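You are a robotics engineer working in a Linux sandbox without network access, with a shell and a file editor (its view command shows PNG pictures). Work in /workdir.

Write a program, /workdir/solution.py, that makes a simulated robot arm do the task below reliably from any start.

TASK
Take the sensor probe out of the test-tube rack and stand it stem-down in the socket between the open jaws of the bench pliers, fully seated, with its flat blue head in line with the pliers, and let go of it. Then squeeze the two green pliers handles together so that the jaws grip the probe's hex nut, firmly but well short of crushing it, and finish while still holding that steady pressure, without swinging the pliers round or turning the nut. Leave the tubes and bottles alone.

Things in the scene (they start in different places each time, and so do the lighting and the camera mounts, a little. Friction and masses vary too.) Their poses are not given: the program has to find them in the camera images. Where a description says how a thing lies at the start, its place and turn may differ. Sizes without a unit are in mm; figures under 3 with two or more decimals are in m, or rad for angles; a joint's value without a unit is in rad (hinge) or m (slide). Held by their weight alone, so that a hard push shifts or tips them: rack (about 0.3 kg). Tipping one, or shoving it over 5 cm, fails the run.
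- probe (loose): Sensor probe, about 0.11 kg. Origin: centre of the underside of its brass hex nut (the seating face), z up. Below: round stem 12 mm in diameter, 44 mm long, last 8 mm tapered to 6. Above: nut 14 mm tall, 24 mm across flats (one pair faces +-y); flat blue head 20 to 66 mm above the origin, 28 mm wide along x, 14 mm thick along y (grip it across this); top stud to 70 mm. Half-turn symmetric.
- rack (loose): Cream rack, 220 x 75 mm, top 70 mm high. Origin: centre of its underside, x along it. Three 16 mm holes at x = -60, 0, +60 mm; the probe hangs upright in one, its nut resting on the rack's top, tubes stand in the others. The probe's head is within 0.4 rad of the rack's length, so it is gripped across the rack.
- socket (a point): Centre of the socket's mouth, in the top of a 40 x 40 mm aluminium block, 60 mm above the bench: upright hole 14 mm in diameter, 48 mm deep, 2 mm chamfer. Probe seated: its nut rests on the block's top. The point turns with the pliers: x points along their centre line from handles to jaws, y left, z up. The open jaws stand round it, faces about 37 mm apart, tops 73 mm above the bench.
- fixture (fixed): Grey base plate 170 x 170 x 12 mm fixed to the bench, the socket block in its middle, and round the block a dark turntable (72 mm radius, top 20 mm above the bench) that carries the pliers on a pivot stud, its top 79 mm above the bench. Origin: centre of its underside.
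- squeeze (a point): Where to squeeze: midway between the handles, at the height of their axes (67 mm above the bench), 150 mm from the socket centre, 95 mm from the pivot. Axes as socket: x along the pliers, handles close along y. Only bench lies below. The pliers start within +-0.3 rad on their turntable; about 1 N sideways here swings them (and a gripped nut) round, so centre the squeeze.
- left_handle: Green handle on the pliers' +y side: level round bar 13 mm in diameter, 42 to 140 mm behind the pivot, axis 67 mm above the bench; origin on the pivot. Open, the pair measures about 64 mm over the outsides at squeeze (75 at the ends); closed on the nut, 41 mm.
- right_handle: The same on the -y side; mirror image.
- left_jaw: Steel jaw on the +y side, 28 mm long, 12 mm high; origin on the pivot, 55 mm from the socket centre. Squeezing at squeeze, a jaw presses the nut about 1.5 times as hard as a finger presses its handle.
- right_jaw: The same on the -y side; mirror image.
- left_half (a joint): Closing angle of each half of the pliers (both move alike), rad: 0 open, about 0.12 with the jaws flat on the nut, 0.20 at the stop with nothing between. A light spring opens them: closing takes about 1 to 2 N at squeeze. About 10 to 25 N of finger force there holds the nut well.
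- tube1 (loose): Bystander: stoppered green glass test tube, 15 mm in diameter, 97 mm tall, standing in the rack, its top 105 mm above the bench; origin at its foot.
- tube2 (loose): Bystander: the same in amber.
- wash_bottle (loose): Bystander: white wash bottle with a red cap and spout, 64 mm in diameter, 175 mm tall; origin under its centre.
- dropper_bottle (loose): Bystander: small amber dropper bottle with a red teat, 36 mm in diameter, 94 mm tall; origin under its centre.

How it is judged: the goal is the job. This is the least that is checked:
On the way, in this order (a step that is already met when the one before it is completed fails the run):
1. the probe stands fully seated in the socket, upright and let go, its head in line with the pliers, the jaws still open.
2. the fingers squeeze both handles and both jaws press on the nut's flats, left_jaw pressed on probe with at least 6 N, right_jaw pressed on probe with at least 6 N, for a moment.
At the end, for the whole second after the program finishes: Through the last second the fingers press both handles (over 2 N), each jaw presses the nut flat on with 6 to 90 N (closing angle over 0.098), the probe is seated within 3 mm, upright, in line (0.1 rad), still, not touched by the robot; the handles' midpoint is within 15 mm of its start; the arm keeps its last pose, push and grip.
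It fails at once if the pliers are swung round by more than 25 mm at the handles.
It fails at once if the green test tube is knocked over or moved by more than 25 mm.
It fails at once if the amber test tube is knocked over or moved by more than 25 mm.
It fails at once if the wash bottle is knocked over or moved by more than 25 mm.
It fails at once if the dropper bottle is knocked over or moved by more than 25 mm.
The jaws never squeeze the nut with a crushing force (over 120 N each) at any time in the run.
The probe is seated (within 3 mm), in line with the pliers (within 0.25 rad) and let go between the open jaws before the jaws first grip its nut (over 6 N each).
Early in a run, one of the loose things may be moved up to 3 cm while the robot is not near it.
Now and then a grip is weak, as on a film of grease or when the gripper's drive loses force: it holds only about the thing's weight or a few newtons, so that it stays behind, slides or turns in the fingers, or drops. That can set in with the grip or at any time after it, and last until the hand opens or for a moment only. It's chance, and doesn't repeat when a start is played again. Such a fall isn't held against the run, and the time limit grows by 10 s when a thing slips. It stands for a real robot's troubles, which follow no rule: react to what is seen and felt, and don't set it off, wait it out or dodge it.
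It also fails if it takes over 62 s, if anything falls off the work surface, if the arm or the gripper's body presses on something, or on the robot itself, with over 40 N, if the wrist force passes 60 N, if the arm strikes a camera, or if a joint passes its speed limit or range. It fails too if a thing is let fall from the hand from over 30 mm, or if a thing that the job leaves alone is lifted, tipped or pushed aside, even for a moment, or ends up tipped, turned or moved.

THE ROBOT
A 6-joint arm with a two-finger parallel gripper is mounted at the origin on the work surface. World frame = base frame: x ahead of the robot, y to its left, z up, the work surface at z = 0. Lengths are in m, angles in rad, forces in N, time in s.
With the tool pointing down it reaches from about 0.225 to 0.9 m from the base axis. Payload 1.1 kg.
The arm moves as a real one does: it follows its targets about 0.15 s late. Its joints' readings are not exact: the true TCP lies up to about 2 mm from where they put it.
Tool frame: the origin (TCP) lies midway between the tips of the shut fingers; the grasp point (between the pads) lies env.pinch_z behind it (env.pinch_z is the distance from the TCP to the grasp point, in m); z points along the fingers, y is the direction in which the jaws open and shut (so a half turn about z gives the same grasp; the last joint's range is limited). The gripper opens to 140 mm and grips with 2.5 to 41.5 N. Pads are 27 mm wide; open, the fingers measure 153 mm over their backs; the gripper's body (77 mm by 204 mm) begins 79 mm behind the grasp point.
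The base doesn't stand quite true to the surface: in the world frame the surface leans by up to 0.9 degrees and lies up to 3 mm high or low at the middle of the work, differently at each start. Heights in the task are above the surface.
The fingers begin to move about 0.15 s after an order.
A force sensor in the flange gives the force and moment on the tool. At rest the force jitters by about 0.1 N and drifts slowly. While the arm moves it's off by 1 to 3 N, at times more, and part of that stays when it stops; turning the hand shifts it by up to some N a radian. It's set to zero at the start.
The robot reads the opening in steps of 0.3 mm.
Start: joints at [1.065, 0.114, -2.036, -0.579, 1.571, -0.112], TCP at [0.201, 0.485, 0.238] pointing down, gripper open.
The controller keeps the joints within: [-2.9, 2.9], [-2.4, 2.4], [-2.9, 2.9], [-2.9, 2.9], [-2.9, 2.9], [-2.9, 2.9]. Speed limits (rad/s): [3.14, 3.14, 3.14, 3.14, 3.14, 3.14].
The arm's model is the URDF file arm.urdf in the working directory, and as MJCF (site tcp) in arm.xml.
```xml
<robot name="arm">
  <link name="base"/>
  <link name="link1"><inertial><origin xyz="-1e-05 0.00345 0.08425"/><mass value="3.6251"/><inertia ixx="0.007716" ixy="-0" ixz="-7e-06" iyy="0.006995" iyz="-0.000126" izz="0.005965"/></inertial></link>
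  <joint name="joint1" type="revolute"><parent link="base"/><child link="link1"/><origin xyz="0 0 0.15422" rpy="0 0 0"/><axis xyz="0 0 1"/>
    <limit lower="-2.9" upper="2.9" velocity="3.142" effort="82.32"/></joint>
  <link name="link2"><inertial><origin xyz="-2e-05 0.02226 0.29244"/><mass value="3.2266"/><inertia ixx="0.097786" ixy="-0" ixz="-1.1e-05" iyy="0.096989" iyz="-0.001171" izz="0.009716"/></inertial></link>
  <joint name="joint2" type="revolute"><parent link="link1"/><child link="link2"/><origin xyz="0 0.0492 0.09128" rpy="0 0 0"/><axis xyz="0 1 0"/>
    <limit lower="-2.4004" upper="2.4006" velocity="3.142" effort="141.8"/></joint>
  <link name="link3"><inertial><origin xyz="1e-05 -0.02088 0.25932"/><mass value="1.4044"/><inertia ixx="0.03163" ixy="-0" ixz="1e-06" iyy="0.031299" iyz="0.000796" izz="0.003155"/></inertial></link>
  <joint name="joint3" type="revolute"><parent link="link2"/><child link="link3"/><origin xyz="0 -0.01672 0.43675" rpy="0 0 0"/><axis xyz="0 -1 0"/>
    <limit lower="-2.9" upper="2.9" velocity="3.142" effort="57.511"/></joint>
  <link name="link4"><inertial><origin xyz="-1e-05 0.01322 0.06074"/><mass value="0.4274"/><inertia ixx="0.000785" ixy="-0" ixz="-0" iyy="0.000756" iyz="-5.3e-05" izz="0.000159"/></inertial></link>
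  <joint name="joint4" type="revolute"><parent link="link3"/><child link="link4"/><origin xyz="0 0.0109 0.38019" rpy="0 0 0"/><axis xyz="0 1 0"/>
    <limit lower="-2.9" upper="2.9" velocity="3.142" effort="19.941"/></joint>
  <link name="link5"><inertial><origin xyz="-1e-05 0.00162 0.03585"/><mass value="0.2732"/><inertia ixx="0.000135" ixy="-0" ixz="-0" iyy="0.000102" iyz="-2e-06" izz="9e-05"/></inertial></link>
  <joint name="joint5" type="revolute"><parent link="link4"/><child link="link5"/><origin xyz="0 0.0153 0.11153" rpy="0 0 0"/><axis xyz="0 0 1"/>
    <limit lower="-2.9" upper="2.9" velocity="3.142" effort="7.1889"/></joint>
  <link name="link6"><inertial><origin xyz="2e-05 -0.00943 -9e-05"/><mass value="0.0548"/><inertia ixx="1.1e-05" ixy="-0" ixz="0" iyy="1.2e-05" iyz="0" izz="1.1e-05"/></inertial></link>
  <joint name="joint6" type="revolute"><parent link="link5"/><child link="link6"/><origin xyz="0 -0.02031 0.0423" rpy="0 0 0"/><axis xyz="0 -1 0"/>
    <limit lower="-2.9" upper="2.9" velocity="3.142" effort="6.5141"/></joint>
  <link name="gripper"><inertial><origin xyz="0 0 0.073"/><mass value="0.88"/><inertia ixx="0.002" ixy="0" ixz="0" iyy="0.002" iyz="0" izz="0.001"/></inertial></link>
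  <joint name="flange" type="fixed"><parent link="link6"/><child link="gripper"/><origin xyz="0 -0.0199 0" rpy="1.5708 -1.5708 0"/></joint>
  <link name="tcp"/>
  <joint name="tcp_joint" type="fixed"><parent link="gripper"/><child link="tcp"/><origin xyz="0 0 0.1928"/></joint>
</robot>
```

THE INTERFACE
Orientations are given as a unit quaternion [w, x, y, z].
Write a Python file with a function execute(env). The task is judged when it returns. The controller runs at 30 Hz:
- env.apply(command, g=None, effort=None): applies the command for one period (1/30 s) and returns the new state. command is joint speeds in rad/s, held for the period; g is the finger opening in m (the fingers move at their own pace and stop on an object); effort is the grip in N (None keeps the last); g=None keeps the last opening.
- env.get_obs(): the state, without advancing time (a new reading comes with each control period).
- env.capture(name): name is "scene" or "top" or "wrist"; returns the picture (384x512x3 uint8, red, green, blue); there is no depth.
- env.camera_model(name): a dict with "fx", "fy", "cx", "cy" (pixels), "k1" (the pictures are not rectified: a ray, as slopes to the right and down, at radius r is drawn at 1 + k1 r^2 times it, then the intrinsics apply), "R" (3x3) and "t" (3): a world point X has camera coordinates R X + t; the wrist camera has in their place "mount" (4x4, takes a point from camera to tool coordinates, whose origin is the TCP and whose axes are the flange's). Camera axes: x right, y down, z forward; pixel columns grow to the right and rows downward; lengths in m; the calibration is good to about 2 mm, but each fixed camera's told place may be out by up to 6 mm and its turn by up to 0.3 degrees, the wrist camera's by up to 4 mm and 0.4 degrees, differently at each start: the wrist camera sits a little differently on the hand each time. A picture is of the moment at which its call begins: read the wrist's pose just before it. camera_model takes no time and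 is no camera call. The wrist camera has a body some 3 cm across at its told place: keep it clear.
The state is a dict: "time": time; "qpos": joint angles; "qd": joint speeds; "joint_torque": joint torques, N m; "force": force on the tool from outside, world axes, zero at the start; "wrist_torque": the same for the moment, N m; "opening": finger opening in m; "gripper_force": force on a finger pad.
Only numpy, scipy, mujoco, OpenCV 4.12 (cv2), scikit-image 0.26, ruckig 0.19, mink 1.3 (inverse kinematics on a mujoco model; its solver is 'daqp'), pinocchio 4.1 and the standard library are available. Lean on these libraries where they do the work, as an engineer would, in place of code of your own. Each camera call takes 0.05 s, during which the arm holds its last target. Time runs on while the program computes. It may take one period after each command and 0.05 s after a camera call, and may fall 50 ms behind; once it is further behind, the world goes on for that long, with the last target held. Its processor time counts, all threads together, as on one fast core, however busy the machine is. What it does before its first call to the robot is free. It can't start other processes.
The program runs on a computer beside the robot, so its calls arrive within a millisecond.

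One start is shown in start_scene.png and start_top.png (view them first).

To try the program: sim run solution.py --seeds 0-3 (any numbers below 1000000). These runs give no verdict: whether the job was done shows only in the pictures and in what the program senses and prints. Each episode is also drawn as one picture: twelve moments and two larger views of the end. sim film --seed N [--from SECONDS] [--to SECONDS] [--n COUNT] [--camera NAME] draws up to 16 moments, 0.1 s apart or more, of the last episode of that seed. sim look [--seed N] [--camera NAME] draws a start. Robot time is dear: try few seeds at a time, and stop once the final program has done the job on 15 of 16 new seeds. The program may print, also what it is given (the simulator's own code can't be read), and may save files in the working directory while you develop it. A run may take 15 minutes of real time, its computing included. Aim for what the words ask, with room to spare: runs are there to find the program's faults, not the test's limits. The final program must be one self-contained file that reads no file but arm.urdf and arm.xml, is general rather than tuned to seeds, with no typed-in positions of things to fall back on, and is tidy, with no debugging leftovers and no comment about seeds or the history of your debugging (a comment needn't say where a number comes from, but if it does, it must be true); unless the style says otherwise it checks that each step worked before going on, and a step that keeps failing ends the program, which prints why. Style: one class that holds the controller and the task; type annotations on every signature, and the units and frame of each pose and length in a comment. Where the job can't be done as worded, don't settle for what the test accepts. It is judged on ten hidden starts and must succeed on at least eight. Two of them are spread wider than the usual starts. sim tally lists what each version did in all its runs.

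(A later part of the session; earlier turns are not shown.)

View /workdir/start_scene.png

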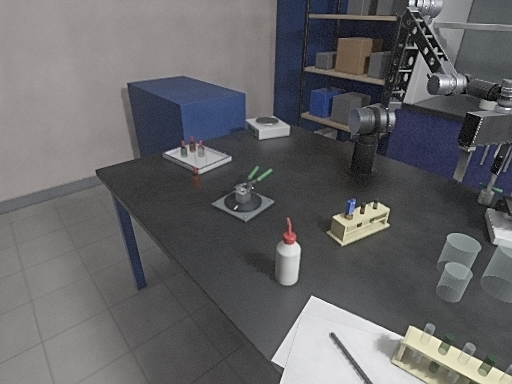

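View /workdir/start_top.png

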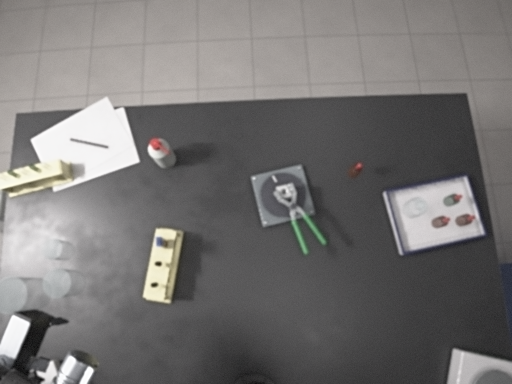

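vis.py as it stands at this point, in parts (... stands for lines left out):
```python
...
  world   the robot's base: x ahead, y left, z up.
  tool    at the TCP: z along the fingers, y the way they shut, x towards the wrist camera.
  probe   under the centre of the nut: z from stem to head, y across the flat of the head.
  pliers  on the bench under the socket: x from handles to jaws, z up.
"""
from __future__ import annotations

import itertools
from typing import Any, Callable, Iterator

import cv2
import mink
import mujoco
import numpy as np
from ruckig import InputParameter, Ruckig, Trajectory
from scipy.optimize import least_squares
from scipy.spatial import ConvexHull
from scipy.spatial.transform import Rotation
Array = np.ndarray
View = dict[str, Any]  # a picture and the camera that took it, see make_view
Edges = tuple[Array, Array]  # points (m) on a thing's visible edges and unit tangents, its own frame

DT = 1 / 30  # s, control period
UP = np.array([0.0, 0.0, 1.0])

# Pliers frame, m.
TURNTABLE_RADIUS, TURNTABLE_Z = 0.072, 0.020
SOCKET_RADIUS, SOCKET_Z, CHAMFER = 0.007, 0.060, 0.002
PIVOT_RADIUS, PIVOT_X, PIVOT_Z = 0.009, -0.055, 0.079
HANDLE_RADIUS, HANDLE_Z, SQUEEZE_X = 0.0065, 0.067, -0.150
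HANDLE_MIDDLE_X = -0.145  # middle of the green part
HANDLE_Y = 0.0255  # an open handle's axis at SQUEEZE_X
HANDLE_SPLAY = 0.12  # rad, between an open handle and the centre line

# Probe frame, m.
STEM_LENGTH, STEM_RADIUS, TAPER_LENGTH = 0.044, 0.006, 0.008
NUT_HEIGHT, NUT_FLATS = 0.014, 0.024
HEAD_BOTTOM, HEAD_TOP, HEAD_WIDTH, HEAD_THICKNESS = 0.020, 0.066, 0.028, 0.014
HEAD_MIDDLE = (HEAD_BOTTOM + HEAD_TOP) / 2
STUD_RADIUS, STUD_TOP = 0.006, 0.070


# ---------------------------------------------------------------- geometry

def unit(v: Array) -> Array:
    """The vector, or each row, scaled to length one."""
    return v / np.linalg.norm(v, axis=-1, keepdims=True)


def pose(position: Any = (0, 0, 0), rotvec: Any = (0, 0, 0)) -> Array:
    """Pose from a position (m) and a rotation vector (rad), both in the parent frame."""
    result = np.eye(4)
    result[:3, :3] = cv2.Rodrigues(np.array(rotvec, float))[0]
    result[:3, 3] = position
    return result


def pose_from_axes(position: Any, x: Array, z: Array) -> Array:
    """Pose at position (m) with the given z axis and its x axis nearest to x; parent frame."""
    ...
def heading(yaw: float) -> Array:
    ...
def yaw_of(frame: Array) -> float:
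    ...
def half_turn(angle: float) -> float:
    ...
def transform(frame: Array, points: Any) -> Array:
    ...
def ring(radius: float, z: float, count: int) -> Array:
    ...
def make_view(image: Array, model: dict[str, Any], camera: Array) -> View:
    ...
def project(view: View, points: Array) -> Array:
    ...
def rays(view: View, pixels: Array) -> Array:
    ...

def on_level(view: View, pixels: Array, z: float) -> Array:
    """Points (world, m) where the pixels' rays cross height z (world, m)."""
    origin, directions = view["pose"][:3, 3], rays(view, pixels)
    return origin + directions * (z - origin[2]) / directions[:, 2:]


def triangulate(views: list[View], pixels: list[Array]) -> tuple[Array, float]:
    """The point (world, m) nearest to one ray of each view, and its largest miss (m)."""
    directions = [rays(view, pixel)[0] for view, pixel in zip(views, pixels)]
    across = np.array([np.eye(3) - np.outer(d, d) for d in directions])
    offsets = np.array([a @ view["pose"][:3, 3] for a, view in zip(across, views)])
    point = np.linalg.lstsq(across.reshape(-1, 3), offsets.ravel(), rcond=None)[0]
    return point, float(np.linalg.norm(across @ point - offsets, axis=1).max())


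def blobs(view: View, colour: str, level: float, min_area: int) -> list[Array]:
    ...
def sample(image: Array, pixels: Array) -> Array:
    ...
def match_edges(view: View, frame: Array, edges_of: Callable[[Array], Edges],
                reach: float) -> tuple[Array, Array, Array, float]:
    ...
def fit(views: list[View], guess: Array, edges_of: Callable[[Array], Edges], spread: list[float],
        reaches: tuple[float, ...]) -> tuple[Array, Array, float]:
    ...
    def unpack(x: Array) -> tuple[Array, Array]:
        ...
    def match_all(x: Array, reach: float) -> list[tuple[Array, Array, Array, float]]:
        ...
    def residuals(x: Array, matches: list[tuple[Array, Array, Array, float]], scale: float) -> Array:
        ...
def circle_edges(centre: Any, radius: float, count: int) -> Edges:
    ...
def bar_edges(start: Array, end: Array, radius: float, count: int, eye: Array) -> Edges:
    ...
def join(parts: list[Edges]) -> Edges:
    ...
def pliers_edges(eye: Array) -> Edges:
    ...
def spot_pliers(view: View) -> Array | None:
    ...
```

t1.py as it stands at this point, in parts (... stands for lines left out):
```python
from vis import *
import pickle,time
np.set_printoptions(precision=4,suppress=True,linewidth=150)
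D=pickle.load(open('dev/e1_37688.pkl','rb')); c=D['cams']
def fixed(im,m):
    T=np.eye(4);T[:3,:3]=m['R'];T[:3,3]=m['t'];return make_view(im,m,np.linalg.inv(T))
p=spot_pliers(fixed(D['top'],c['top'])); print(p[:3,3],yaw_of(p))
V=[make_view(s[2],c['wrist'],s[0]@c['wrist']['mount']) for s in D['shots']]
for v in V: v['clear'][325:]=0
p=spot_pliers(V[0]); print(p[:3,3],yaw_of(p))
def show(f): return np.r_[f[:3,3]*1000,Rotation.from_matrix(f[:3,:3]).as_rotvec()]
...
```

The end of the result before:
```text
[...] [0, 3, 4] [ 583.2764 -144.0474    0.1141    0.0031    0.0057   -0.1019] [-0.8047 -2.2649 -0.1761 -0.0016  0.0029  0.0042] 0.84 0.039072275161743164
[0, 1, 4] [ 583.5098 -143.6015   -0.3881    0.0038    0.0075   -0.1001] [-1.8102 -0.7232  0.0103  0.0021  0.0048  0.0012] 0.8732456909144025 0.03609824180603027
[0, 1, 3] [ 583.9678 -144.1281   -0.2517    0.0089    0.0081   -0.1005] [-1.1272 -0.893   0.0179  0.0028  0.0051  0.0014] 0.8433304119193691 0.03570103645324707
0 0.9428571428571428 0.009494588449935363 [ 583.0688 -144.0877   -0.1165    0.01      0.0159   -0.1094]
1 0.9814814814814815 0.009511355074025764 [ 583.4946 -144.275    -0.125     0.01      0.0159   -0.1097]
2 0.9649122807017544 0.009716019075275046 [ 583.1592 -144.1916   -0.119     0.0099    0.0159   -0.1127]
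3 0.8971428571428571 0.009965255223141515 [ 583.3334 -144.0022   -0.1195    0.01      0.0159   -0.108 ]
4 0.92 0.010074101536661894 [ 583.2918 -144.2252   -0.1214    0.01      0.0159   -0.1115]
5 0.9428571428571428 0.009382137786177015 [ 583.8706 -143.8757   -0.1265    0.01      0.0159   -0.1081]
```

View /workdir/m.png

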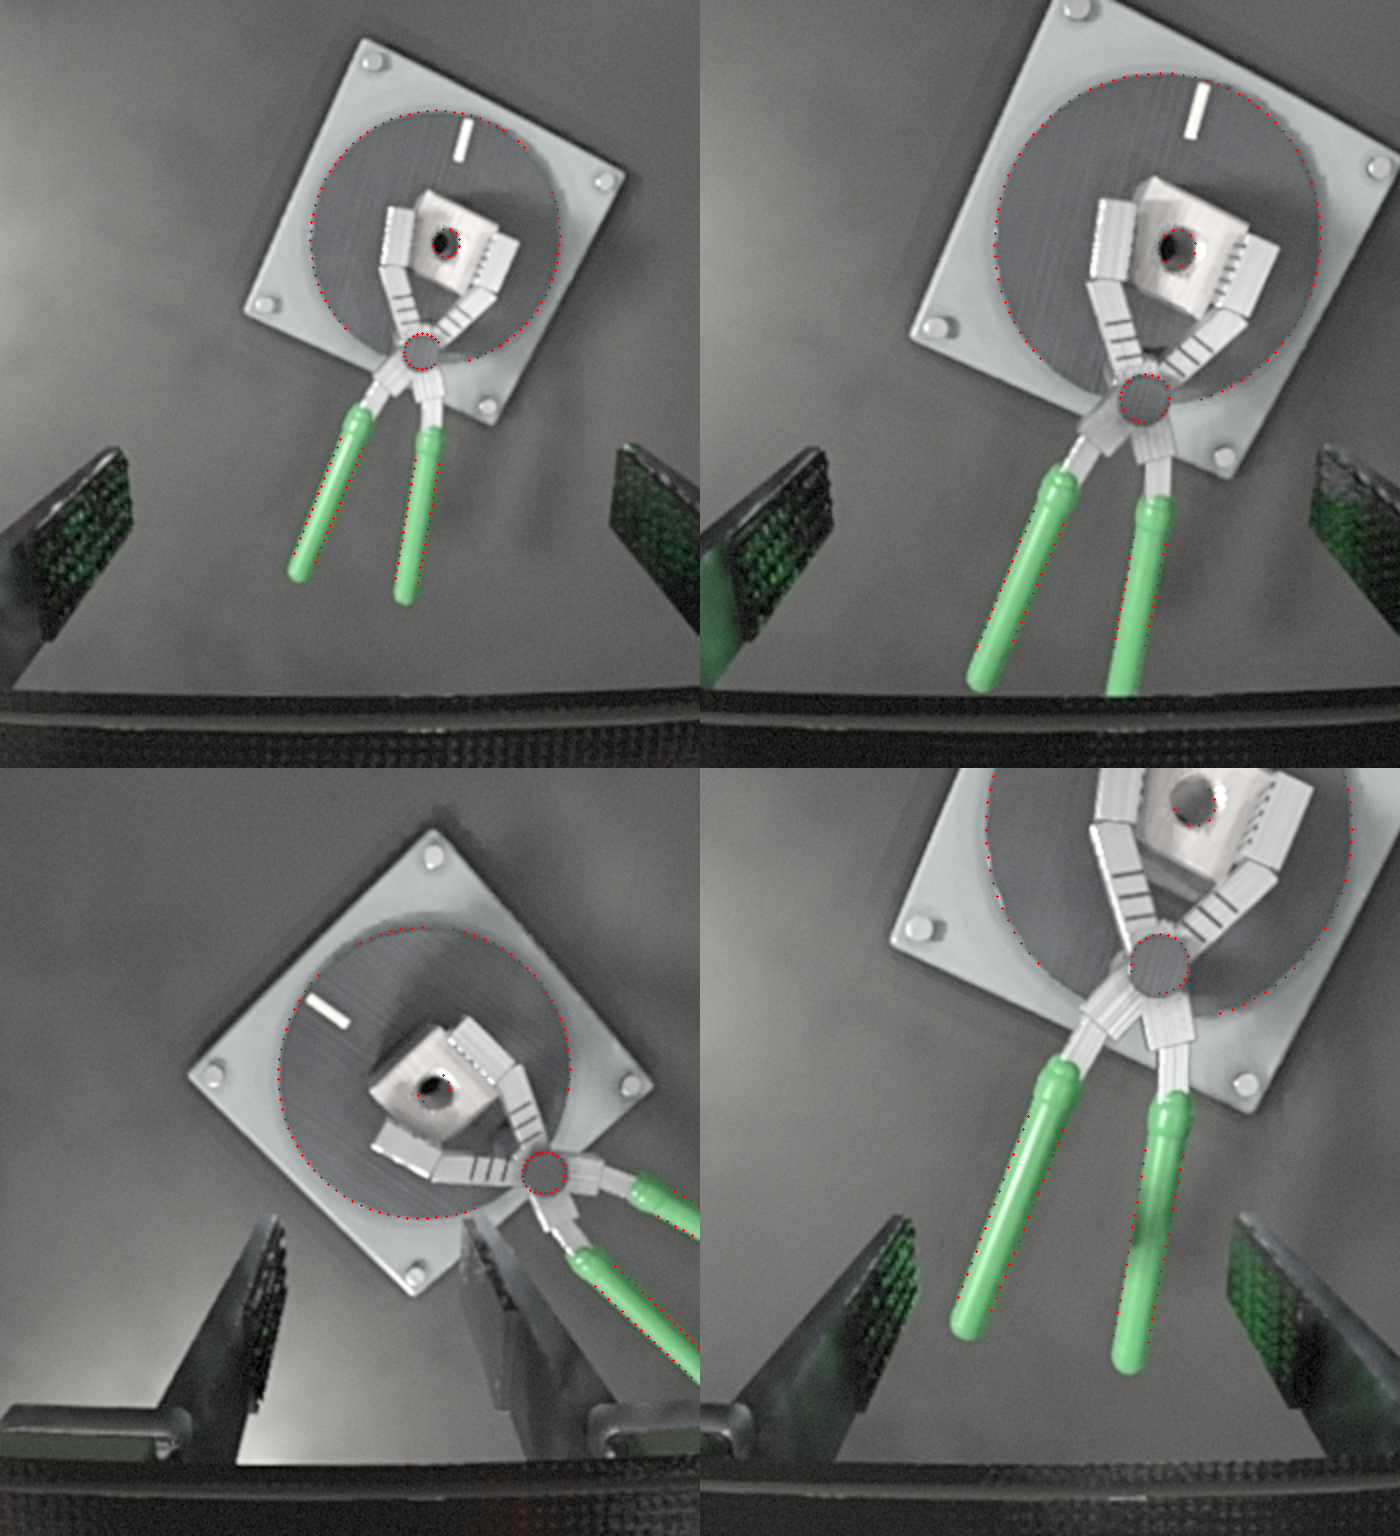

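```bash
cd /workdir; sed -i 's/= 0.009, -0.055, 0.079/= 0.0095, -0.055, 0.079/' vis.py
python - <<'E'
s=open('vis.py').read()
s=s.replace('''STUD_RADIUS, STUD_TOP = 0.006, 0.070
''','''STUD_RADIUS, STUD_TOP = 0.006, 0.070
GRIP_STANDING, GRIP_LYING = 0.024, 0.034  # the TCP's place on the probe's axis

# Heights above the bench, m.
RACK_TOP, TUBE_TOP = 0.070, 0.105
CRUISE_Z = 0.205  # the TCP between stations: the fingertips pass over the wash bottle

# Gripper.
PROBE_OPENING, HANDLE_OPENING, LOOK_OPENING = 0.050, 0.092, 0.120  # m
PROBE_EFFORT, SQUEEZE_EFFORT = 32.0, 18.0  # N
CLOSED_ON_NUT = 0.041  # m over the handles, with the jaws flat on the nut

ATTEMPTS = 5  # of any one step, before giving up
''')
s+='''
# ---------------------------------------------------------------- the probe

def prism(outline: Array, top: float, count: int) -> dict[str, Array]:
    """Faces and sampled edges of the solid between an anticlockwise outline and height top.

    Probe frame, m. Each edge point carries the outward normals of the two faces that meet there.
    """
    rise = (top - outline[0, 2]) * UP
    following = np.roll(outline, -1, axis=0)
    sides = unit(np.cross(following - outline, UP))
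    edges = []
    for a, b, side, previous in zip(outline, following, sides, np.roll(sides, 1, axis=0)):
        edges += [(a, b, side, -UP), (a + rise, b + rise, side, UP), (a, a + rise, side, previous)]
    start, end, first, second = np.repeat(edges, count, axis=0).transpose(1, 0, 2)
    share = np.tile(np.linspace(0.15, 0.85, count), len(edges))[:, None]
    return {"points": start + share * (end - start), "tangents": unit(end - start),
            "normals": np.array([first, second]),
            "planes": ConvexHull(np.vstack([outline, outline + rise])).equations}


HEAD = prism(np.array([(x * HEAD_WIDTH / 2, y * HEAD_THICKNESS / 2, HEAD_BOTTOM)
                       for x, y in ((1, 1), (-1, 1), (-1, -1), (1, -1))]), HEAD_TOP, 7)
NUT = prism(ring(NUT_FLATS / np.sqrt(3), 0.0, 6), NUT_HEIGHT, 3)


def hidden_by(solid: dict[str, Array], points: Array, eye: Array) -> Array:
    """Which points a convex solid hides from eye (probe frame, m)."""
    normals, offsets = solid["planes"][:, :3], solid["planes"][:, 3] + 2e-4
    rate = (eye - points) @ normals.T + 1e-12
    crossing = -(points @ normals.T + offsets) / rate
    return np.where(rate < 0, crossing, 0).max(axis=1) < np.where(rate > 0, crossing, 1).min(axis=1)


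def probe_edges(eye: Array, with_stem: bool = True) -> Edges:
    """Edges of the probe as seen from eye (probe frame, m)."""
    parts = []
    for solid in (HEAD, NUT):
        facing = (np.sum(solid["normals"] * unit(eye - solid["points"]), axis=2) > 0.08).any(axis=0)
        parts.append((solid["points"][facing], solid["tangents"][facing]))
    if unit(eye)[2] > 0.7:
        parts.append(circle_edges((0, 0, STUD_TOP), STUD_RADIUS, 12))
    if with_stem:
        parts.append(bar_edges((TAPER_LENGTH - STEM_LENGTH) * UP, -0.003 * UP, STEM_RADIUS, 10, eye))
    points, tangents = join(parts)
    seen = ~(hidden_by(HEAD, points, eye) | hidden_by(NUT, points, eye))
    return points[seen], tangents[seen]


def standing_probe_edges(eye: Array) -> Edges:
    """Edges of the probe with its stem in a hole, as seen from eye (probe frame, m)."""
    return probe_edges(eye, with_stem=False)


def spot_heads(view: View, z: float) -> list[Array]:
    """Reachable places (world, m) at height z of compact blue patches, the bluest first."""
    found = []
    for pixels in blobs(view, "blue", 0.12, 8):
        points = on_level(view, pixels, z)
        centre = points.mean(axis=0)
        if np.ptp(points, axis=0).max() < 0.075 and centre[0] > 0.1 and 0.25 < np.hypot(*centre[:2]) < 0.88:
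            found.append((view["blue"][pixels[:, 1], pixels[:, 0]].sum(), tuple(centre)))
    return [np.array(centre) for _, centre in sorted(found, reverse=True)]


def patch_near(view: View, colour: str, point: Array, radius: float) -> Array | None:
    """The strongly coloured pixels whose rays pass within radius (m) of point (world, m)."""
    pixels = np.argwhere((view[colour] > 0.15) & (view["clear"] > 0))[:, ::-1]
    if len(pixels):
        miss = np.cross(rays(view, pixels), point - view["pose"][:3, 3])
        pixels = pixels[np.linalg.norm(miss, axis=1) < radius]
    if len(pixels) < 30:
        return None
    strength = view[colour][pixels[:, 1], pixels[:, 0]]
    return pixels[strength > 0.5 * np.percentile(strength, 90)]


def locate_patch(views: list[View], colour: str, point: Array, radius: float) -> Array | None:
    """Centre (world, m) of the coloured part within radius (m) of point, if two views show it."""
    seen = [(view, patch.mean(axis=0)) for view in views
            if (patch := patch_near(view, colour, point, radius)) is not None]
    return triangulate(*zip(*seen)) if len(seen) > 1 else None


def fit_standing_probe(views: list[View], top: Array) -> tuple[Array, float]:
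    """Pose and agreement of an upright probe with the top of its head near top (world, m).

    The first view looks straight down on it.
    """
    patch = patch_near(views[0], "blue", top, 0.035)
    if patch is None:
        return pose(top), 0.0
    centre, size, degrees = cv2.minAreaRect(on_level(views[0], patch, top[2])[:, :2].astype(np.float32))
    if not 0.7 * HEAD_WIDTH < max(size) < 1.4 * HEAD_WIDTH:
        return pose(top), 0.0
    yaw = np.radians(degrees + 90 * (size[0] < size[1]))
    guess = pose((*centre, top[2] - HEAD_TOP), yaw * UP)
    spread = [0.003, 0.003, 0.005, 0.002, 0.002, 0.1]
    fits = [fit(views, guess @ pose(rise * UP), standing_probe_edges, spread, (4, 3, 2))
            for rise in (0, -0.006, 0.006)]
    probe, _, agreement = max(fits, key=itemgetter(2))
    return probe, agreement


def fit_fallen_probe(views: list[View], near: Array) -> tuple[Array, float]:
    """Pose and agreement of a probe that lies anyhow with its head close to near (world, m)."""
    head = locate_patch(views, "blue", near, 0.045)
    nut = None if head is None else locate_patch(views, "brass", head, 0.055)
    if nut is None:
        return pose(near), 0.0
    spread = [0.004, 0.004, 0.004, 0.1, 0.1, 0.2]
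    fits = []
    for axis in (unit(head - nut), unit((head - nut) * (1, 1, 0))):
        lying = pose_from_axes(head - HEAD_MIDDLE * axis, np.cross(UP, axis), axis)
        fits += [fit(views, lying @ pose(rotvec=roll * UP), probe_edges, spread, (4, 3, 2))
                 for roll in np.radians([0, 60, 120])]
    probe, _, agreement = max(fits, key=itemgetter(2))
    return probe, agreement


def grasps(probe: Array) -> Iterator[tuple[Array, Array]]:
    """Ways to take the probe by its head, best first: tool pose (world), probe pose (tool); m."""
    axis = probe[:3, 2]
    if axis[2] > 0.95:
        for side in (1, -1):
            tool = pose_from_axes(transform(probe, GRIP_STANDING * UP), side * probe[:3, 0], -axis)
            yield tool, np.linalg.inv(tool) @ probe
        return
    # The hand leans over a fallen probe, so that leaning it the other way stands the probe up.
    # The fingers shut level, which rolls the head on to its nearest pair of faces.
    across = unit(np.cross(UP, axis))
    roll = np.arctan2(across @ probe[:3, 1], across @ probe[:3, 0])
    gripped = probe @ pose(rotvec=half_turn(2 * roll) / 2 * UP)
    for rise, side, degrees in itertools.product((0, 0.003, 0.006), (1, -1), (55, 45, 70, 35, 85, 15)):
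        approach = Rotation.from_rotvec(-np.radians(degrees) * across).apply(-axis)
        tool = pose_from_axes(transform(probe, GRIP_LYING * UP) + rise * UP, -side * axis, approach)
        yield tool, np.linalg.inv(tool) @ gripped


# ---------------------------------------------------------------- the bystanders

def spot_bystanders(view: View) -> list[Block]:
    """Blocks (world, m) round the racks with their tubes, and round the red-topped bottles."""
    blocks = []
    for pixels in blobs(view, "cream", 0.06, 400):
        outline = on_level(view, pixels, 0.75 * RACK_TOP)[:, :2].astype(np.float32)
        centre, size, degrees = cv2.minAreaRect(outline)
        if 0.18 < max(size) < 0.28 and min(size) < 0.14:
            rack = pose((*centre, 0), np.radians(degrees + 90 * (size[0] < size[1])) * UP)
            blocks += [(rack, (0.230, 0.085, RACK_TOP - 0.005)), (rack, (0.150, 0.020, TUBE_TOP + 0.005))]
    caps = [pixels.mean(axis=0) for pixels in blobs(view, "red", 0.25, 8)]
    caps = [cap for cap in caps if np.hypot(*on_level(view, cap, 0.1)[0, :2]) < 1.0]
    for index, cap in enumerate(caps):  # the largest belongs to the wash bottle
        z, size = (0.085, (0.06, 0.06, 0.105)) if index else (0.155, (0.11, 0.11, 0.190))
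        blocks.append((pose(on_level(view, cap, z)[0] - z * UP), size))
    return blocks


def hand_down(position: Array, yaw: float) -> Array:
    """Tool pose pointing down at position (world, m), its x axis at yaw (rad)."""
    return pose_from_axes(position, heading(yaw), -UP)


def at_height(frame: Array, z: float) -> Array:
    """The pose moved straight up or down to height z (world, m)."""
    return pose((z - frame[2, 3]) * UP) @ frame


class ProbeInPliers:
    """The arm's controller and the task. A step that fails raises RuntimeError with the reason."""

    def __init__(self, env: Any) -> None:
        self.env = env
        self.spec = mujoco.MjSpec.from_file("arm.xml")
        self.arm = mink.Configuration(self.spec.compile())
        self.reach_task = mink.FrameTask("tcp", "site", position_cost=1.0, orientation_cost=0.3,
                                         lm_damping=0.05)
        self.state = env.get_obs()
        self.target = np.array(self.state["qpos"])  # rad, the joints' present targets
        self.sag = np.zeros(6)  # rad, readings less targets at rest
        self.home = self.tool()  # world, m: out of the top camera's way
        self.lens = env.camera_model("wrist")
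        self.mount = np.array(self.lens["mount"])  # wrist camera's pose, tool frame, m
        self.opening, self.effort = LOOK_OPENING, PROBE_EFFORT  # m and N, the gripper's orders
        self.pliers = pose()  # world, m; set by find_pliers
        self.bystanders: list[Block] = []  # world, m
        self.held: Array | None = None  # the gripped probe's pose, tool frame, m

    # ------------------------------------------------------------ kinematics and clearance

    def forward(self, joints: Array) -> Array:
        """Tool pose (world, m) at the joint angles (rad)."""
        self.arm.update(joints)
        return self.arm.get_transform_frame_to_world("tcp", "site").as_matrix()

    def tool(self) -> Array:
        """Measured tool pose (world, m)."""
        return self.forward(self.state["qpos"])

    def ordered(self) -> Array:
        """Tool pose (world, m) at which the present targets will come to rest."""
        return self.forward(self.target + self.sag)

    def solve(self, goal: Array, start: Array) -> Array | None:
        """Joint angles (rad) near start that put the tool at goal (world, m), if there are any."""
        self.arm.update(start)
        self.reach_task.set_target(mink.SE3.from_matrix(goal))
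        for _ in range(25):
            change = mink.solve_ik(self.arm, [self.reach_task], 1.0, "daqp", damping=1e-8, limits=[])
            self.arm.integrate_inplace(change, 1.0)
            if np.abs(change).max() < 1e-3:
                reached = np.abs(self.reach_task.compute_error(self.arm)).max() < 3e-4
                return (self.arm.q + np.pi) % (2 * np.pi) - np.pi if reached else None
        return None

    def allowed(self, joints: Array | None) -> bool:
        """Whether the joints (rad) are within range, elbow up and clear of singular postures."""
        return (joints is not None and bool(np.all(np.abs(joints) < self.arm.model.jnt_range[:, 1] - 0.08))
                and joints[2] < -0.25 and 0.3 < joints[4] < np.pi - 0.3)

    def joints_for(self, goal: Array) -> Array | None:
        """Allowed joint angles (rad) for the tool pose goal (world, m), if there are any."""
        bearing = np.arctan2(goal[1, 3], goal[0, 3])
        yaw = np.arctan2(goal[0, 1], -goal[1, 1])
        joints = self.solve(goal, np.array([bearing, 0.3, -1.9, -0.63, np.pi / 2, bearing - yaw]))
        return joints if self.allowed(joints) else None

    def is_clear(self, path: Any, opening: float, held: Array | None = None) -> bool:
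        """Whether the arm misses everything known at each set of joint angles (rad) in path.

        The fingers are at opening (m); held is a carried probe's pose (tool frame, m).
        """
        spec = self.spec.copy()

        def add_box(body: str, frame: Array, size: Any) -> None:
            fixed = body == "world"
            spec.body(body).add_geom(
                type=mujoco.mjtGeom.mjGEOM_BOX, size=np.array(size) / 2, pos=frame[:3, 3],
                quat=mink.SO3.from_matrix(frame[:3, :3]).wxyz, contype=int(fixed), conaffinity=int(not fixed))

        tcp = pose(spec.site("tcp").pos)  # gripper link's frame, m
        add_box("gripper", tcp @ pose((0, 0, -0.128)), (0.087, 0.214, 0.085))
        add_box("gripper", tcp @ self.mount, (0.05, 0.05, 0.05))
        for side in (1, -1):
            add_box("gripper", tcp @ pose((0, side * (opening / 2 + 0.004), -0.045)), (0.027, 0.008, 0.09))
        if held is not None:
            add_box("gripper", tcp @ held, (0.04, 0.04, 2 * STEM_LENGTH + 0.02))
        for link, length in (("link3", 0.38), ("link4", 0.11), ("link5", 0.04), ("gripper", 0.02)):
            spec.body(link).add_geom(type=mujoco.mjtGeom.mjGEOM_CAPSULE, size=[0.055, 0, 0],
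                                     fromto=[0, 0, 0, 0, 0, length], contype=0, conaffinity=1)
        blocks = [(pose((0.5, 0, self.bench_z - 0.1)), (2.0, 2.0, 0.1)),
                  (self.pliers, (0.14, 0.14, TURNTABLE_Z)),
                  (self.pliers @ pose((-0.09, 0, 0)), (0.225, 0.07, HANDLE_Z + HANDLE_RADIUS))]
        for foot, size in blocks + self.bystanders:
            add_box("world", foot @ pose(size[2] / 2 * UP), size)
        model = spec.compile()
        data = mujoco.MjData(model)
        for joints in path:
            data.qpos[:] = joints
            mujoco.mj_kinematics(model, data)
            mujoco.mj_collision(model, data)
            if data.ncon:
                return False
        return True

    # ------------------------------------------------------------ motion

    def step(self, target: Array) -> None:
        """Run one control period towards the joint targets (rad), watching a carried probe."""
        speed = np.clip((target - self.target) / DT, -2.6, 2.6)
        self.state = self.env.apply(speed, g=self.opening, effort=self.effort)
        self.target = self.target + speed * DT

    def step_to(self, goal: Array) -> None:
        """Run one control period towards the nearby tool pose goal (world, m)."""
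        joints = self.solve(goal, self.target + self.sag)
        if not self.allowed(joints):
            raise RuntimeError("the way leads out of the arm's reach")
        self.step(joints - self.sag)

    def wait(self, seconds: float, key: str = "force") -> Array:
        """Hold still for seconds; returns one entry of the state for each period."""
        readings = []
        for _ in range(round(seconds / DT)):
            self.step(self.target)
            readings.append(self.state[key])
        return np.array(readings)

    def settle(self) -> None:
        """Let the arm catch up with its targets, and note how far off it comes to rest."""
        self.wait(0.2)
        for _ in range(15):
            if np.abs(self.wait(DT, "qd")).max() < 0.008:
                break
        self.sag = np.clip(self.state["qpos"] - self.target, -0.005, 0.005)

    @staticmethod
    def progress(rate: float, ramp: float) -> list[float]:
        """A smooth run from 0 to 1, a value a period, at up to rate (1/s) reached in about ramp (s)."""
        order, trajectory = InputParameter(1), Trajectory(1)
        order.current_position, order.target_position = [0.0], [1.0]
        order.max_velocity, order.max_acceleration = [rate], [rate / ramp]
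        order.max_jerk = [rate / ramp / 0.12]
        Ruckig(1).calculate(order, trajectory)
        return [trajectory.at_time(t)[0][0] for t in np.arange(DT, trajectory.duration, DT)] + [1.0]

    def glide(self, goal: Array, speed: float = 0.3) -> None:
        """Move the tool in a straight line to goal (world, m) at up to speed (m/s)."""
        start = self.ordered()
        shift = goal[:3, 3] - start[:3, 3]
        turn = Rotation.from_matrix(start[:3, :3].T @ goal[:3, :3]).as_rotvec()
        seconds = max(np.linalg.norm(shift) / speed, np.linalg.norm(turn) / 1.6, 0.01)
        for share in self.progress(1 / seconds, 0.2):
            self.step_to(pose(share * shift) @ start @ pose(rotvec=share * turn))

    def travel(self, goal: Array) -> None:
        """Rise and cross to over the tool pose goal (world, m), at the lowest height that is clear."""
        start = self.ordered()
        for z in max(CRUISE_Z, goal[2, 3]) + np.array([0, 0.03, 0.07, 0.12]):
            raised = at_height(start, max(z, start[2, 3]))
            first, last = self.joints_for(raised), self.joints_for(at_height(goal, z))
            if (first is not None and last is not None
                    and self.is_clear(np.linspace(first, last, 40), self.opening, self.held)):
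                break
        else:
            raise RuntimeError("there is no clear way across the bench")
        if raised[2, 3] > start[2, 3] + 0.003:
            self.glide(raised)
        first, change = self.target, last - self.sag - self.target
        seconds = max(np.max(np.abs(change) / (1.1, 1.1, 1.3, 1.6, 1.6, 2.2)), 0.01)
        for share in self.progress(1 / seconds, 0.3):
            self.step(first + share * change)

    def lower(self, goal: Array) -> float:
        """Feel down to just past the tool pose goal (world, m), giving way sideways, until it bears.

        Returns how far (m) above goal the tool stopped.
        """
        zero = self.wait(0.13).mean(axis=0)  # N, world
        offset = self.ordered()[:3, 3] - goal[:3, 3]  # m, world
        force, speed = np.zeros(3), 0.0
        while offset[2] > -0.004 and force[2] < 5.0:
            speed = min(speed + 0.006, 0.03, 0.008 + 2.5 * max(offset[2] - 0.002, 0))
            sideways = force[:2] - np.clip(force[:2], -1.5, 1.5)
            offset += np.append(np.clip(0.0008 * sideways, -0.008, 0.008),
                                -speed / (1 + np.linalg.norm(sideways))) * DT
            self.step_to(pose(offset) @ goal)
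            force += 0.6 * (self.state["force"] - zero - force)
        if force[2] >= 5.0:  # the target runs ahead of the arm: bring it back to where the arm is
            offset[2] = self.tool()[2, 3] - goal[2, 3]
            self.step_to(pose(offset) @ goal)
        self.wait(0.15)
        return float(self.tool()[2, 3] - goal[2, 3])

    def open_fingers(self, opening: float) -> None:
        """Let go, and wait until the fingers stand at opening (m)."""
        self.opening, self.held = opening, None
        for _ in range(round(1.5 / DT)):
            if abs(self.state["opening"] - opening) < 0.003:
                return
            self.wait(DT)
        raise RuntimeError("the fingers do not reach their opening")

    def close_fingers(self, width: float, speed: float, effort: float) -> None:
        """Shut at speed (m/s) on a thing about width (m) across, then grip with effort (N)."""
        self.effort = effort
        while self.opening > width - 0.004:
            self.opening -= speed * DT
            self.wait(DT)
        self.opening = 0.0
        self.wait(0.4)

    # ------------------------------------------------------------ looking

    def overview(self) -> View:
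        """A view from the top camera."""
        model = self.env.camera_model("top")
        world = pose(model["t"])  # camera frame, m
        world[:3, :3] = model["R"]
        return make_view(self.env.capture("top"), model, np.linalg.inv(world))

    def look(self) -> View:
        """A view from the wrist camera with the arm at rest; the glossy hand is masked out."""
        self.settle()
        tool, gap = self.tool(), self.state["opening"] / 2
        view = make_view(self.env.capture("wrist"), self.lens, tool @ self.mount)
        for side in (1, -1):
            corners = [(x * half_width, side * (gap + y), z)  # tool frame, m
                       for z, half_width, back in ((0.003, 0.0155, 0.008), (-0.08, 0.019, 0.013))
                       for x in (1, -1) for y in (-0.002, back)]
            hull = cv2.convexHull(project(view, transform(tool, corners)).astype(np.int32))
            cv2.fillConvexPoly(view["clear"], hull, 0)
        view["clear"][int(project(view, transform(tool, (0.006, 0, -0.08)))[1]):] = 0
        return view

    def camera_over(self, point: Array, yaw: float, z: float = CRUISE_Z) -> Array:
        """Tool pose at yaw (rad) and height z with the wrist camera over point (world, m)."""
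        offset = transform(hand_down(np.zeros(3), yaw), self.mount[:3, 3])
        return at_height(hand_down(point - offset, yaw), z)

    def find_pliers(self, overview: View) -> None:
        """Measure the pliers from several sides, which also shows how the wrist camera really sits."""
        rough = spot_pliers(overview)
        if rough is None:
            raise RuntimeError("the top camera does not show the pliers' handles")
        self.pliers = rough
        centre = transform(rough, (-0.02, 0, 0))
        bearing = np.arctan2(centre[1], centre[0])
        yaw = bearing + half_turn(yaw_of(rough) - bearing)
        views = []
        for turn in (1.1, -1.1, 0.0):
            self.travel(self.camera_over(centre, yaw + turn))
            views.append(self.look())
        self.glide(self.camera_over(centre, yaw, 0.12))
        views.append(self.look())
        rough = spot_pliers(views[2])
        if rough is None:
            raise RuntimeError("the wrist camera does not show the pliers' handles")
        rough = fit(views[2:3], rough, pliers_edges, [0.01, 0.01, 0.003, 0.003, 0.003, 0.05], (12, 6, 3))[0]
        spread = [0.01, 0.01, 0.005, 0.005, 0.005, 0.05] + [0.002] * 3 + [0.003] * 3
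        pliers, correction, agreement = fit(views, rough, pliers_edges, spread, (10, 6, 3, 2, 2))
        if agreement < 0.6:
            raise RuntimeError(f"the pictures agree with only {agreement:.0%} of the pliers' outline")
        self.pliers, self.mount, self.bench_z = pliers, self.mount @ correction, pliers[2, 3]

    def update_pliers(self, views: list[View]) -> None:
        """Measure again how the pliers stand on their turntable."""
        guesses = [self.pliers]
        rough = spot_pliers(views[0])
        if rough is not None:
            guesses.append(self.pliers @ pose(rotvec=(yaw_of(rough) - yaw_of(self.pliers)) * UP))
        spread = [1e-4, 1e-4, 1e-4, 1e-4, 1e-4, 0.05]
        pliers, _, agreement = max((fit(views, guess, pliers_edges, spread, (8, 4, 2)) for guess in guesses),
                                   key=itemgetter(2))
        if agreement < 0.5:
            raise RuntimeError(f"the pictures agree with only {agreement:.0%} of the pliers' outline")
        self.pliers = pliers

    def inspect(self, spot: Array) -> Array | None:
        """The probe's pose (world, m), if the blue patch near spot (world, m) is its head."""
        bearing = np.arctan2(spot[1], spot[0])
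        yaw = bearing + np.clip(half_turn(yaw_of(self.pliers) - bearing), -0.6, 0.6)
        self.opening = LOOK_OPENING
        for _ in range(3):
            self.travel(self.camera_over(spot, yaw))
            views = [self.look()]
            patch = patch_near(views[0], "blue", spot, 0.08)
            if patch is None:
                return None
            previous, spot = spot, on_level(views[0], patch, spot[2]).mean(axis=0)
            if np.linalg.norm(spot - previous) < 0.02:
                break
        self.travel(hand_down(spot, yaw))
        views.append(self.look())
        head = locate_patch(views, "blue", spot, 0.06)
        if head is None:
            return None
        in_socket = np.linalg.norm((head - self.seat()[:3, 3])[:2]) < 0.01
        top = np.append(spot[:2], self.pliers[2, 3] + (SOCKET_Z if in_socket else RACK_TOP) + HEAD_TOP)
        if head[2] > top[2] - 0.035:
            probe, agreement = fit_standing_probe(views, top)
            if agreement > 0.6:
                return probe
        for side in (1, -1):
            goal = self.camera_over(head + side * 0.07 * heading(yaw + np.pi / 2), yaw)
            self.travel(goal)
            views.append(self.look())
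        probe, agreement = fit_fallen_probe(views, head)
        return probe if agreement > 0.5 else None

    def find_probe(self, z: float) -> Array:
        """The probe's pose (world, m); its head is expected at about height z (world, m)."""
        for parked in (False, True):
            if parked:
                self.travel(self.home)
                self.settle()
            for spot in spot_heads(self.overview(), z)[:2]:
                probe = self.inspect(spot)
                if probe is not None:
                    return probe
        raise RuntimeError("the probe is nowhere to be seen")

    def seat(self) -> Array:
        """The probe's pose (world, m) when it is seated and in line."""
        return self.pliers @ pose(SOCKET_Z * UP)

    def check_hold(self) -> float:
        """Feel and see that the probe is in the hand; returns how far (m) it has moved in it."""
        view = self.look()
        if self.state["opening"] < 0.9 * HEAD_THICKNESS:
            self.held = None
            raise RuntimeError("the probe slipped out of the fingers")
        tool = self.tool()
        expected = tool @ self.held
        fits = [fit([view], pose(-slide * UP) @ expected, probe_edges,
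                    [0.0003, 0.0003, 0.004, 0.01, 0.01, 0.01], (4, 2))
                for slide in (0, 0.006, 0.012, 0.018, 0.024, 0.03, 0.036)]
        probe, _, agreement = max(fits, key=itemgetter(2))
        if agreement < fits[0][2] + 0.1:
            probe = fits[0][0]
        moved = float(np.linalg.norm(probe[:3, 3] - expected[:3, 3]))
        if moved > 0.004:
            self.held = np.linalg.inv(tool) @ probe
        return moved

    # ------------------------------------------------------------ the task

    def plan_transfer(self, probe: Array) -> tuple[Array, Array, float]:
        """Choose a grasp on the probe (world, m) that also serves at the socket.

        Returns the tool pose (world), the probe's pose in the hand (tool frame) and the probe's turn
        (rad) in the socket. A turn out of line is the last resort: a further grasp then corrects it.
        """
        options = []
        for rank, (tool, held) in enumerate(grasps(probe)):
            pick, above = self.joints_for(tool), self.joints_for(at_height(tool, CRUISE_Z))
            if pick is None or above is None or not self.is_clear(np.linspace(above, pick, 8), PROBE_OPENING):
                continue
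            for turn in (0, np.pi, np.pi / 2, -np.pi / 2):
                place = self.joints_for(self.seat() @ pose(rotvec=turn * UP) @ np.linalg.inv(held))
                if place is not None and self.is_clear([place], PROBE_OPENING):
                    cost = 10 * abs(np.sin(turn)) + 0.3 * rank + 0.5 * (abs(pick[5]) + abs(place[5]))
                    options.append((cost, tool, held, turn))
            if rank and any(option[0] < 10 for option in options):
                break
        if not options:
            raise RuntimeError("the probe lies where the hand cannot get at it")
        return min(options, key=itemgetter(0))[1:]

    def pick(self, tool: Array, held: Array) -> None:
        """Grip the probe with the tool at tool (world, m) and prove the grip by a short lift."""
        self.opening = PROBE_OPENING
        self.travel(tool)
        self.open_fingers(PROBE_OPENING)
        self.glide(tool, 0.15)
        self.settle()
        self.close_fingers(HEAD_THICKNESS, 0.08, PROBE_EFFORT)
        if not (HEAD_THICKNESS - 0.002 < self.state["opening"] < HEAD_WIDTH + 0.004
                and self.state["gripper_force"] > PROBE_EFFORT / 2):
            raise RuntimeError("the fingers did not get a firm grip on the probe")
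        self.held = held
        self.glide(pose(0.015 * UP) @ tool, 0.1)
        if self.check_hold() > 0.006 or self.state["gripper_force"] < PROBE_EFFORT / 2:
            self.lower(tool)
            raise RuntimeError("the probe slid in the fingers")

    def insert(self, turn: float) -> None:
        """Lower the held probe into the socket, at turn (rad) to the pliers, until the nut bears."""
        seat = self.seat() @ pose(rotvec=turn * UP)
        self.travel(seat @ np.linalg.inv(self.held))
        for x, y in ((0, 0), (0.005, 0), (-0.005, 0), (0, 0.005), (0, -0.005)):
            self.check_hold()
            goal = seat @ pose((x, y, 0)) @ np.linalg.inv(self.held)
            hover = pose((STEM_LENGTH + 0.006) * UP) @ goal
            self.glide(hover, 0.2)
            self.settle()
            if self.lower(goal) < STEM_LENGTH / 2:
                return
            self.glide(hover, 0.1)
        raise RuntimeError("the stem does not enter the socket")

    def let_go(self) -> None:
        """Open the fingers and draw them clear above the probe's head."""
        self.open_fingers(max(PROBE_OPENING, self.opening))
        here = self.ordered()
        self.glide(at_height(here, max(here[2, 3], self.pliers[2, 3] + RACK_TOP + STUD_TOP + 0.01)))

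    def is_seated(self) -> bool:
        """Whether the probe is seen to stand fully down in the socket, in line with the pliers."""
        seat = self.seat()
        slanting = self.look()
        self.opening = HANDLE_OPENING
        self.glide(self.camera_over(seat[:3, 3], yaw_of(self.tool()), self.ordered()[2, 3]))
        views = [self.look(), slanting]
        self.update_pliers(views[:1])
        probe, agreement = fit_standing_probe(views, transform(seat, HEAD_TOP * UP))
        error = np.linalg.inv(self.seat()) @ probe
        return (agreement > 0.6 and np.abs(error[:3, 3]).max() < 0.003
                and abs(half_turn(yaw_of(error))) < 0.06)

    def squeeze(self) -> None:
        """Close the handles on the nut, centred, and see that the pressure holds steady."""
        def between_handles() -> Array:
            side = np.copysign(1, self.pliers[:3, 0] @ self.tool()[:3, 0])
            tcp = (SQUEEZE_X, 0, HANDLE_Z - self.env.pinch_z)  # pliers frame, m
            return self.pliers @ pose_from_axes(tcp, side * heading(0), -UP)

        self.open_fingers(HANDLE_OPENING)
        self.glide(pose(0.045 * UP) @ between_handles())
        self.update_pliers([self.look()])
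        self.glide(between_handles(), 0.12)
        self.settle()
        self.glide(between_handles())
        self.opening = 0.074
        self.wait(0.2)
        self.close_fingers(CLOSED_ON_NUT, 0.025, SQUEEZE_EFFORT)
        forces = self.wait(1.0, "gripper_force")
        if abs(self.state["opening"] - CLOSED_ON_NUT) > 0.0035:
            raise RuntimeError("the jaws did not close flat on the nut")
        if forces.min() < 0.7 * SQUEEZE_EFFORT:
            raise RuntimeError("the grip on the handles went weak")

    def run(self) -> None:
        overview = self.overview()
        self.bench_z = 0.0
        self.bystanders = spot_bystanders(overview)
        self.find_pliers(overview)
        probe = self.find_probe(RACK_TOP + HEAD_TOP)
        tool, held, turn = self.plan_transfer(probe)
        self.pick(tool, held)
        self.insert(turn)
        self.let_go()
        self.is_seated()
        self.squeeze()


def execute(env: Any) -> None:
    """Entry point."""
    ProbeInPliers(env).run()
'''
s=s.replace("import itertools\n","import itertools\nfrom operator import itemgetter\n")
s=s.replace("\nDT =","Block = tuple[Array, tuple[float, float, float]]  # an obstacle: pose of its foot (world), size; m\n\nDT =")
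s=s.replace('''pixels: list[Array]) -> tuple[Array, float]:
    """The point (world, m) nearest to one ray of each view, and its largest miss (m)."""''','''pixels: list[Array]) -> Array:
    """The point (world, m) nearest to the rays of one pixel in each view."""''')
s=s.replace('''    point = np.linalg.lstsq(across.reshape(-1, 3), offsets.ravel(), rcond=None)[0]
    return point, float(np.linalg.norm(across @ point - offsets, axis=1).max())''','''    return np.linalg.lstsq(across.reshape(-1, 3), offsets.ravel(), rcond=None)[0]''')
open('solution.py','w').write(s)
E
cat > dbg_tail.py <<'E'

# ---- development harness: logs calls, pictures and states
import pickle, time, traceback
np.set_printoptions(precision=3,suppress=True,linewidth=170)
REC={'views':[],'fits':[],'log':[],'calls':[]}
def show(f):
    if isinstance(f,np.ndarray) and f.shape==(4,4): return '[%.1f %.1f %.1f yaw %.3f z %s]'%(*f[:3,3]*1000,yaw_of(f),f[:3,2])
    if isinstance(f,tuple): return ' '.join(show(x) for x in f)
    if isinstance(f,float): return '%.4f'%f
    return '' if isinstance(f,(dict,list)) or f is None else str(f)
_mv=make_view
def make_view(im,model,cam):
    v=_mv(im,model,cam); v['id']=len(REC['views']); REC['views'].append((im,model,cam,v['clear'])); return v
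_fit=fit
def fit(views,guess,e,*a,**k):
    r=_fit(views,guess,e,*a,**k); REC['fits'].append(([v['id'] for v in views],e.__name__,guess,r)); return r
def wrapf(n):
    f=globals()[n]
    def w(*a):
        r=f(*a); print('      ',n,show(r) if n!='spot_heads' else r); return r
    globals()[n]=w
for n in ('fit_standing_probe','fit_fallen_probe','spot_heads'): wrapf(n)
def wrap(n):
    f=getattr(ProbeInPliers,n,None)
    if f is None: return
    def w(s,*a,**k):
        t=s.state['time']; nf=len(REC['fits']); nv=len(REC['views']); h=s.held; r=f(s,*a,**k); x=''
        if 'pliers' in n: x=show(s.pliers)+show(REC['fits'][-1][3][1:])
        if n=='check_hold': x=' '.join('%.2f'%q[3][2] for q in REC['fits'][nf:])+show(s.held)
        REC['calls'].append((n,t,s.state['time'],nv,h,s.tool(),s.state['opening']))
        print('%5.1f-%5.1f %s -> %s %s | open %.1f gf %.1f'%(t,s.state['time'],n,show(r),x,s.state['opening']*1e3,s.state['gripper_force'])); return r
    setattr(ProbeInPliers,n,w)
for n in 'find_pliers update_pliers find_probe check_hold plan_transfer lower close_fingers is_seated squeeze'.split(): wrap(n)
_st=ProbeInPliers.step
def st(s,t):
    _st(s,t); REC['log'].append((s.state,s.target,s.opening))
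ProbeInPliers.step=st
def execute(env):
    c=ProbeInPliers(env); tag='%05d'%(int(abs(env.camera_model('top')['t']).sum()*1e7)%100000); print('TAG',tag)
    try: c.run()
    except Exception: print(traceback.format_exc())
    REC['pliers']=c.pliers; REC['by']=c.bystanders; REC['mount']=c.mount
    pickle.dump(REC,open(f'dev/r{tag}.pkl','wb'))
E
cat > draw.py <<'E'
import sys,pickle
from solution import *
import solution
R=pickle.load(open(f'dev/r{sys.argv[1]}.pkl','rb'))
ids=[int(x) for x in sys.argv[2].split(',')] if len(sys.argv)>2 else range(len(R['views']))
zoom=len(sys.argv)>3
out=[]
for i in ids:
    im,m,cam,clear=R['views'][i]; v=make_view(im,m,cam); best={}
    for vs,n,g,r in R['fits']:
        if i in vs and (n not in best or (len(vs),r[2])>best[n][0]): best[n]=((len(vs),r[2]),r)
    k=4 if zoom else 1
    im=cv2.resize(im,None,fx=k,fy=k,interpolation=cv2.INTER_CUBIC); c=np.array([256,192])*k
    cv2.drawContours(im,cv2.findContours(cv2.resize(clear,None,fx=k,fy=k),cv2.RETR_LIST,cv2.CHAIN_APPROX_SIMPLE)[0],-1,(255,255,0))
    for n,(_,r) in best.items():
        w={**v,'pose':cam@r[1]}; P=project(w,transform(r[0],getattr(solution,n,probe_edges)(transform(np.linalg.inv(r[0]),w['pose'][:3,3]))[0]))
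        P=(P+.5)*k-.5; c=P.mean(0)
        for q in P: cv2.circle(im,tuple(np.round(q).astype(int)),int(zoom),(255,0,0),-1)
    if zoom: im=cv2.getRectSubPix(im,(512,384),tuple(map(float,c.round())))
    cv2.putText(im,str(i),(5,20),0,.7,(255,255,0),2); out.append(im)
while len(out)%3: out.append(out[0]*0)
cv2.imwrite('m.png',np.vstack([np.hstack(out[i:i+3]) for i in range(0,len(out),3)])[...,::-1])
E
cat > t2.py <<'E'
from solution import *
import pickle,time
np.set_printoptions(precision=3,suppress=True,linewidth=150)
D=pickle.load(open('dev/e1_37688.pkl','rb')); c=D['cams']
class Env:
    pinch_z=.0115; q=np.array([1.065,.114,-2.036,-.579,1.571,-.112]); t=0; g=.14; top=D['top']
    def get_obs(s): return dict(qpos=s.q,qd=np.zeros(6),force=np.zeros(3),opening=s.g,time=s.t)
    def apply(s,v,g,effort): s.q=s.q+v/30; s.t+=1/30; s.g=g; return s.get_obs()
    def camera_model(s,n): return c[n]
    def capture(s,n): return s.top
e=Env(); C=ProbeInPliers(e); C.bench_z=0
for i in list(range(1,7))+[0]:
    e.top=cv2.imread(f'pics/look_{i}.png')[...,::-1] if i else D['top']; v=C.overview(); p=spot_pliers(v)
    print(i,p[:2,3],yaw_of(p),spot_heads(v,.136),[(b[0][:2,3],b[1][2]) for b in spot_bystanders(v)])
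C.pliers=p; C.bystanders=spot_bystanders(v)
V=[make_view(s[2],c['wrist'],s[0]@c['wrist']['mount']) for s in D['shots']]
t=time.time(); pr,a=fit_standing_probe([V[10],V[8]],spot_heads(v,.136)[0]); print(pr,a,time.time()-t)
t=time.time(); pl=C.plan_transfer(pr); print(pl,time.time()-t)
t=time.time(); C.travel(pl[0]); print(e.t,time.time()-t); C.glide(pl[0]); print(e.t,time.time()-t,C.tool())
E
python t2.py
```

```text
1 [ 0.616 -0.148] 0.15846394178985554 [array([0.507, 0.334, 0.136])] [(array([0.508, 0.331]), 0.065), (array([0.508, 0.331]), 0.11), (array([0.681, 0.654]), 0.065), (array([0.681, 0.654]), 0.11), (array([0.779, 0.183]), 0.19), (array([ 0.719, -0.324]), 0.105), (array([ 0.5  , -0.667]), 0.105), (array([ 0.498, -0.591]), 0.105)]
2 [ 0.591 -0.131] -0.10670727624278822 [array([0.587, 0.31 , 0.136])] [(array([0.528, 0.301]), 0.065), (array([0.528, 0.301]), 0.11), (array([0.65 , 0.659]), 0.065), (array([0.65 , 0.659]), 0.11), (array([0.749, 0.213]), 0.19), (array([ 0.655, -0.288]), 0.105), (array([ 0.53 , -0.588]), 0.105), (array([ 0.537, -0.664]), 0.105), (array([ 0.601, -0.633]), 0.105)]
3 [ 0.619 -0.224] -0.3192718712708782 [array([0.527, 0.332, 0.136]), array([ 0.446, -0.682,  0.136])] [(array([0.587, 0.325]), 0.065), (array([0.587, 0.325]), 0.11), (array([0.797, 0.617]), 0.065), (array([0.797, 0.617]), 0.11), (array([0.797, 0.187]), 0.19), (array([ 0.681, -0.363]), 0.105), (array([ 0.446, -0.598]), 0.105), (array([ 0.437, -0.674]), 0.105)]
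4 [ 0.631 -0.191] -0.296970631042463 [array([0.675, 0.267, 0.136]), array([ 0.497, -0.664,  0.136])] [(array([0.615, 0.271]), 0.065), (array([0.615, 0.271]), 0.11), (array([0.766, 0.618]), 0.065), (array([0.766, 0.618]), 0.11), (array([0.812, 0.172]), 0.19), (array([ 0.592, -0.384]), 0.105), (array([ 0.419, -0.658]), 0.105), (array([ 0.427, -0.583]), 0.105), (array([ 0.486, -0.639]), 0.105)]
5 [0.605 0.01 ] -0.3413017042706912 [array([0.521, 0.189, 0.136])] [(array([0.471, 0.218]), 0.065), (array([0.471, 0.218]), 0.11), (array([0.651, 0.668]), 0.065), (array([0.651, 0.668]), 0.11), (array([1.282, 0.609]), 0.065), (array([1.282, 0.609]), 0.11), (array([0.772, 0.168]), 0.19), (array([ 0.662, -0.306]), 0.105), (array([ 0.544, -0.675]), 0.105), (array([ 0.536, -0.597]), 0.105), (array([ 0.607, -0.642]), 0.105)]
6 [ 0.627 -0.016] 0.1828712044712449 [array([0.549, 0.381, 0.136]), array([ 0.56 , -0.443,  0.136]), array([ 0.375, -0.45 ,  0.136]), array([ 0.399, -0.659,  0.136]), array([ 0.58 , -0.638,  0.136])] [(array([0.723, 0.661]), 0.065), (array([0.723, 0.661]), 0.11), (array([0.495, 0.355]), 0.065), (array([0.495, 0.355]), 0.11), (array([0.791, 0.15 ]), 0.19), (array([ 0.682, -0.357]), 0.105), (array([ 0.456, -0.66 ]), 0.105), (array([ 0.458, -0.583]), 0.105), (array([ 0.523, -0.637]), 0.105)]
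0 [ 0.589 -0.141] -0.10072224918968821 [array([ 0.544, -0.673,  0.136]), array([0.384, 0.312, 0.136])] [(array([0.44 , 0.316]), 0.065), (array([0.44 , 0.316]), 0.11), (array([0.704, 0.672]), 0.065), (array([0.704, 0.672]), 0.11), (array([0.755, 0.179]), 0.19), (array([ 0.648, -0.345]), 0.105), (array([ 0.492, -0.673]), 0.105), (array([ 0.49 , -0.593]), 0.105), (array([ 0.557, -0.645]), 0.105)]
[[ 1.     0.     0.     0.544]
 [ 0.     1.     0.    -0.673]
 [ 0.     0.     1.     0.136]
 [ 0.     0.     0.     1.   ]] 0.0 0.001455545425415039
(array([[ 1.   ,  0.   , -0.   ,  0.544],
       [ 0.   , -1.   , -0.   , -0.673],
       [-0.   ,  0.   , -1.   ,  0.16 ],
       [ 0.   ,  0.   ,  0.   ,  1.   ]]), array([[ 1.   ,  0.   ,  0.   ,  0.   ],
       [ 0.   , -1.   ,  0.   ,  0.   ],
       [ 0.   ,  0.   , -1.   ,  0.024],
       [ 0.   ,  0.   ,  0.   ,  1.   ]]), 0) 0.014505386352539062
2.2666666666666684 0.002498626708984375
2.7666666666666666 0.0047664642333984375 [[ 1.     0.    -0.     0.544]
 [ 0.    -1.     0.    -0.673]
 [-0.    -0.    -1.     0.16 ]
 [ 0.     0.     0.     1.   ]]
```

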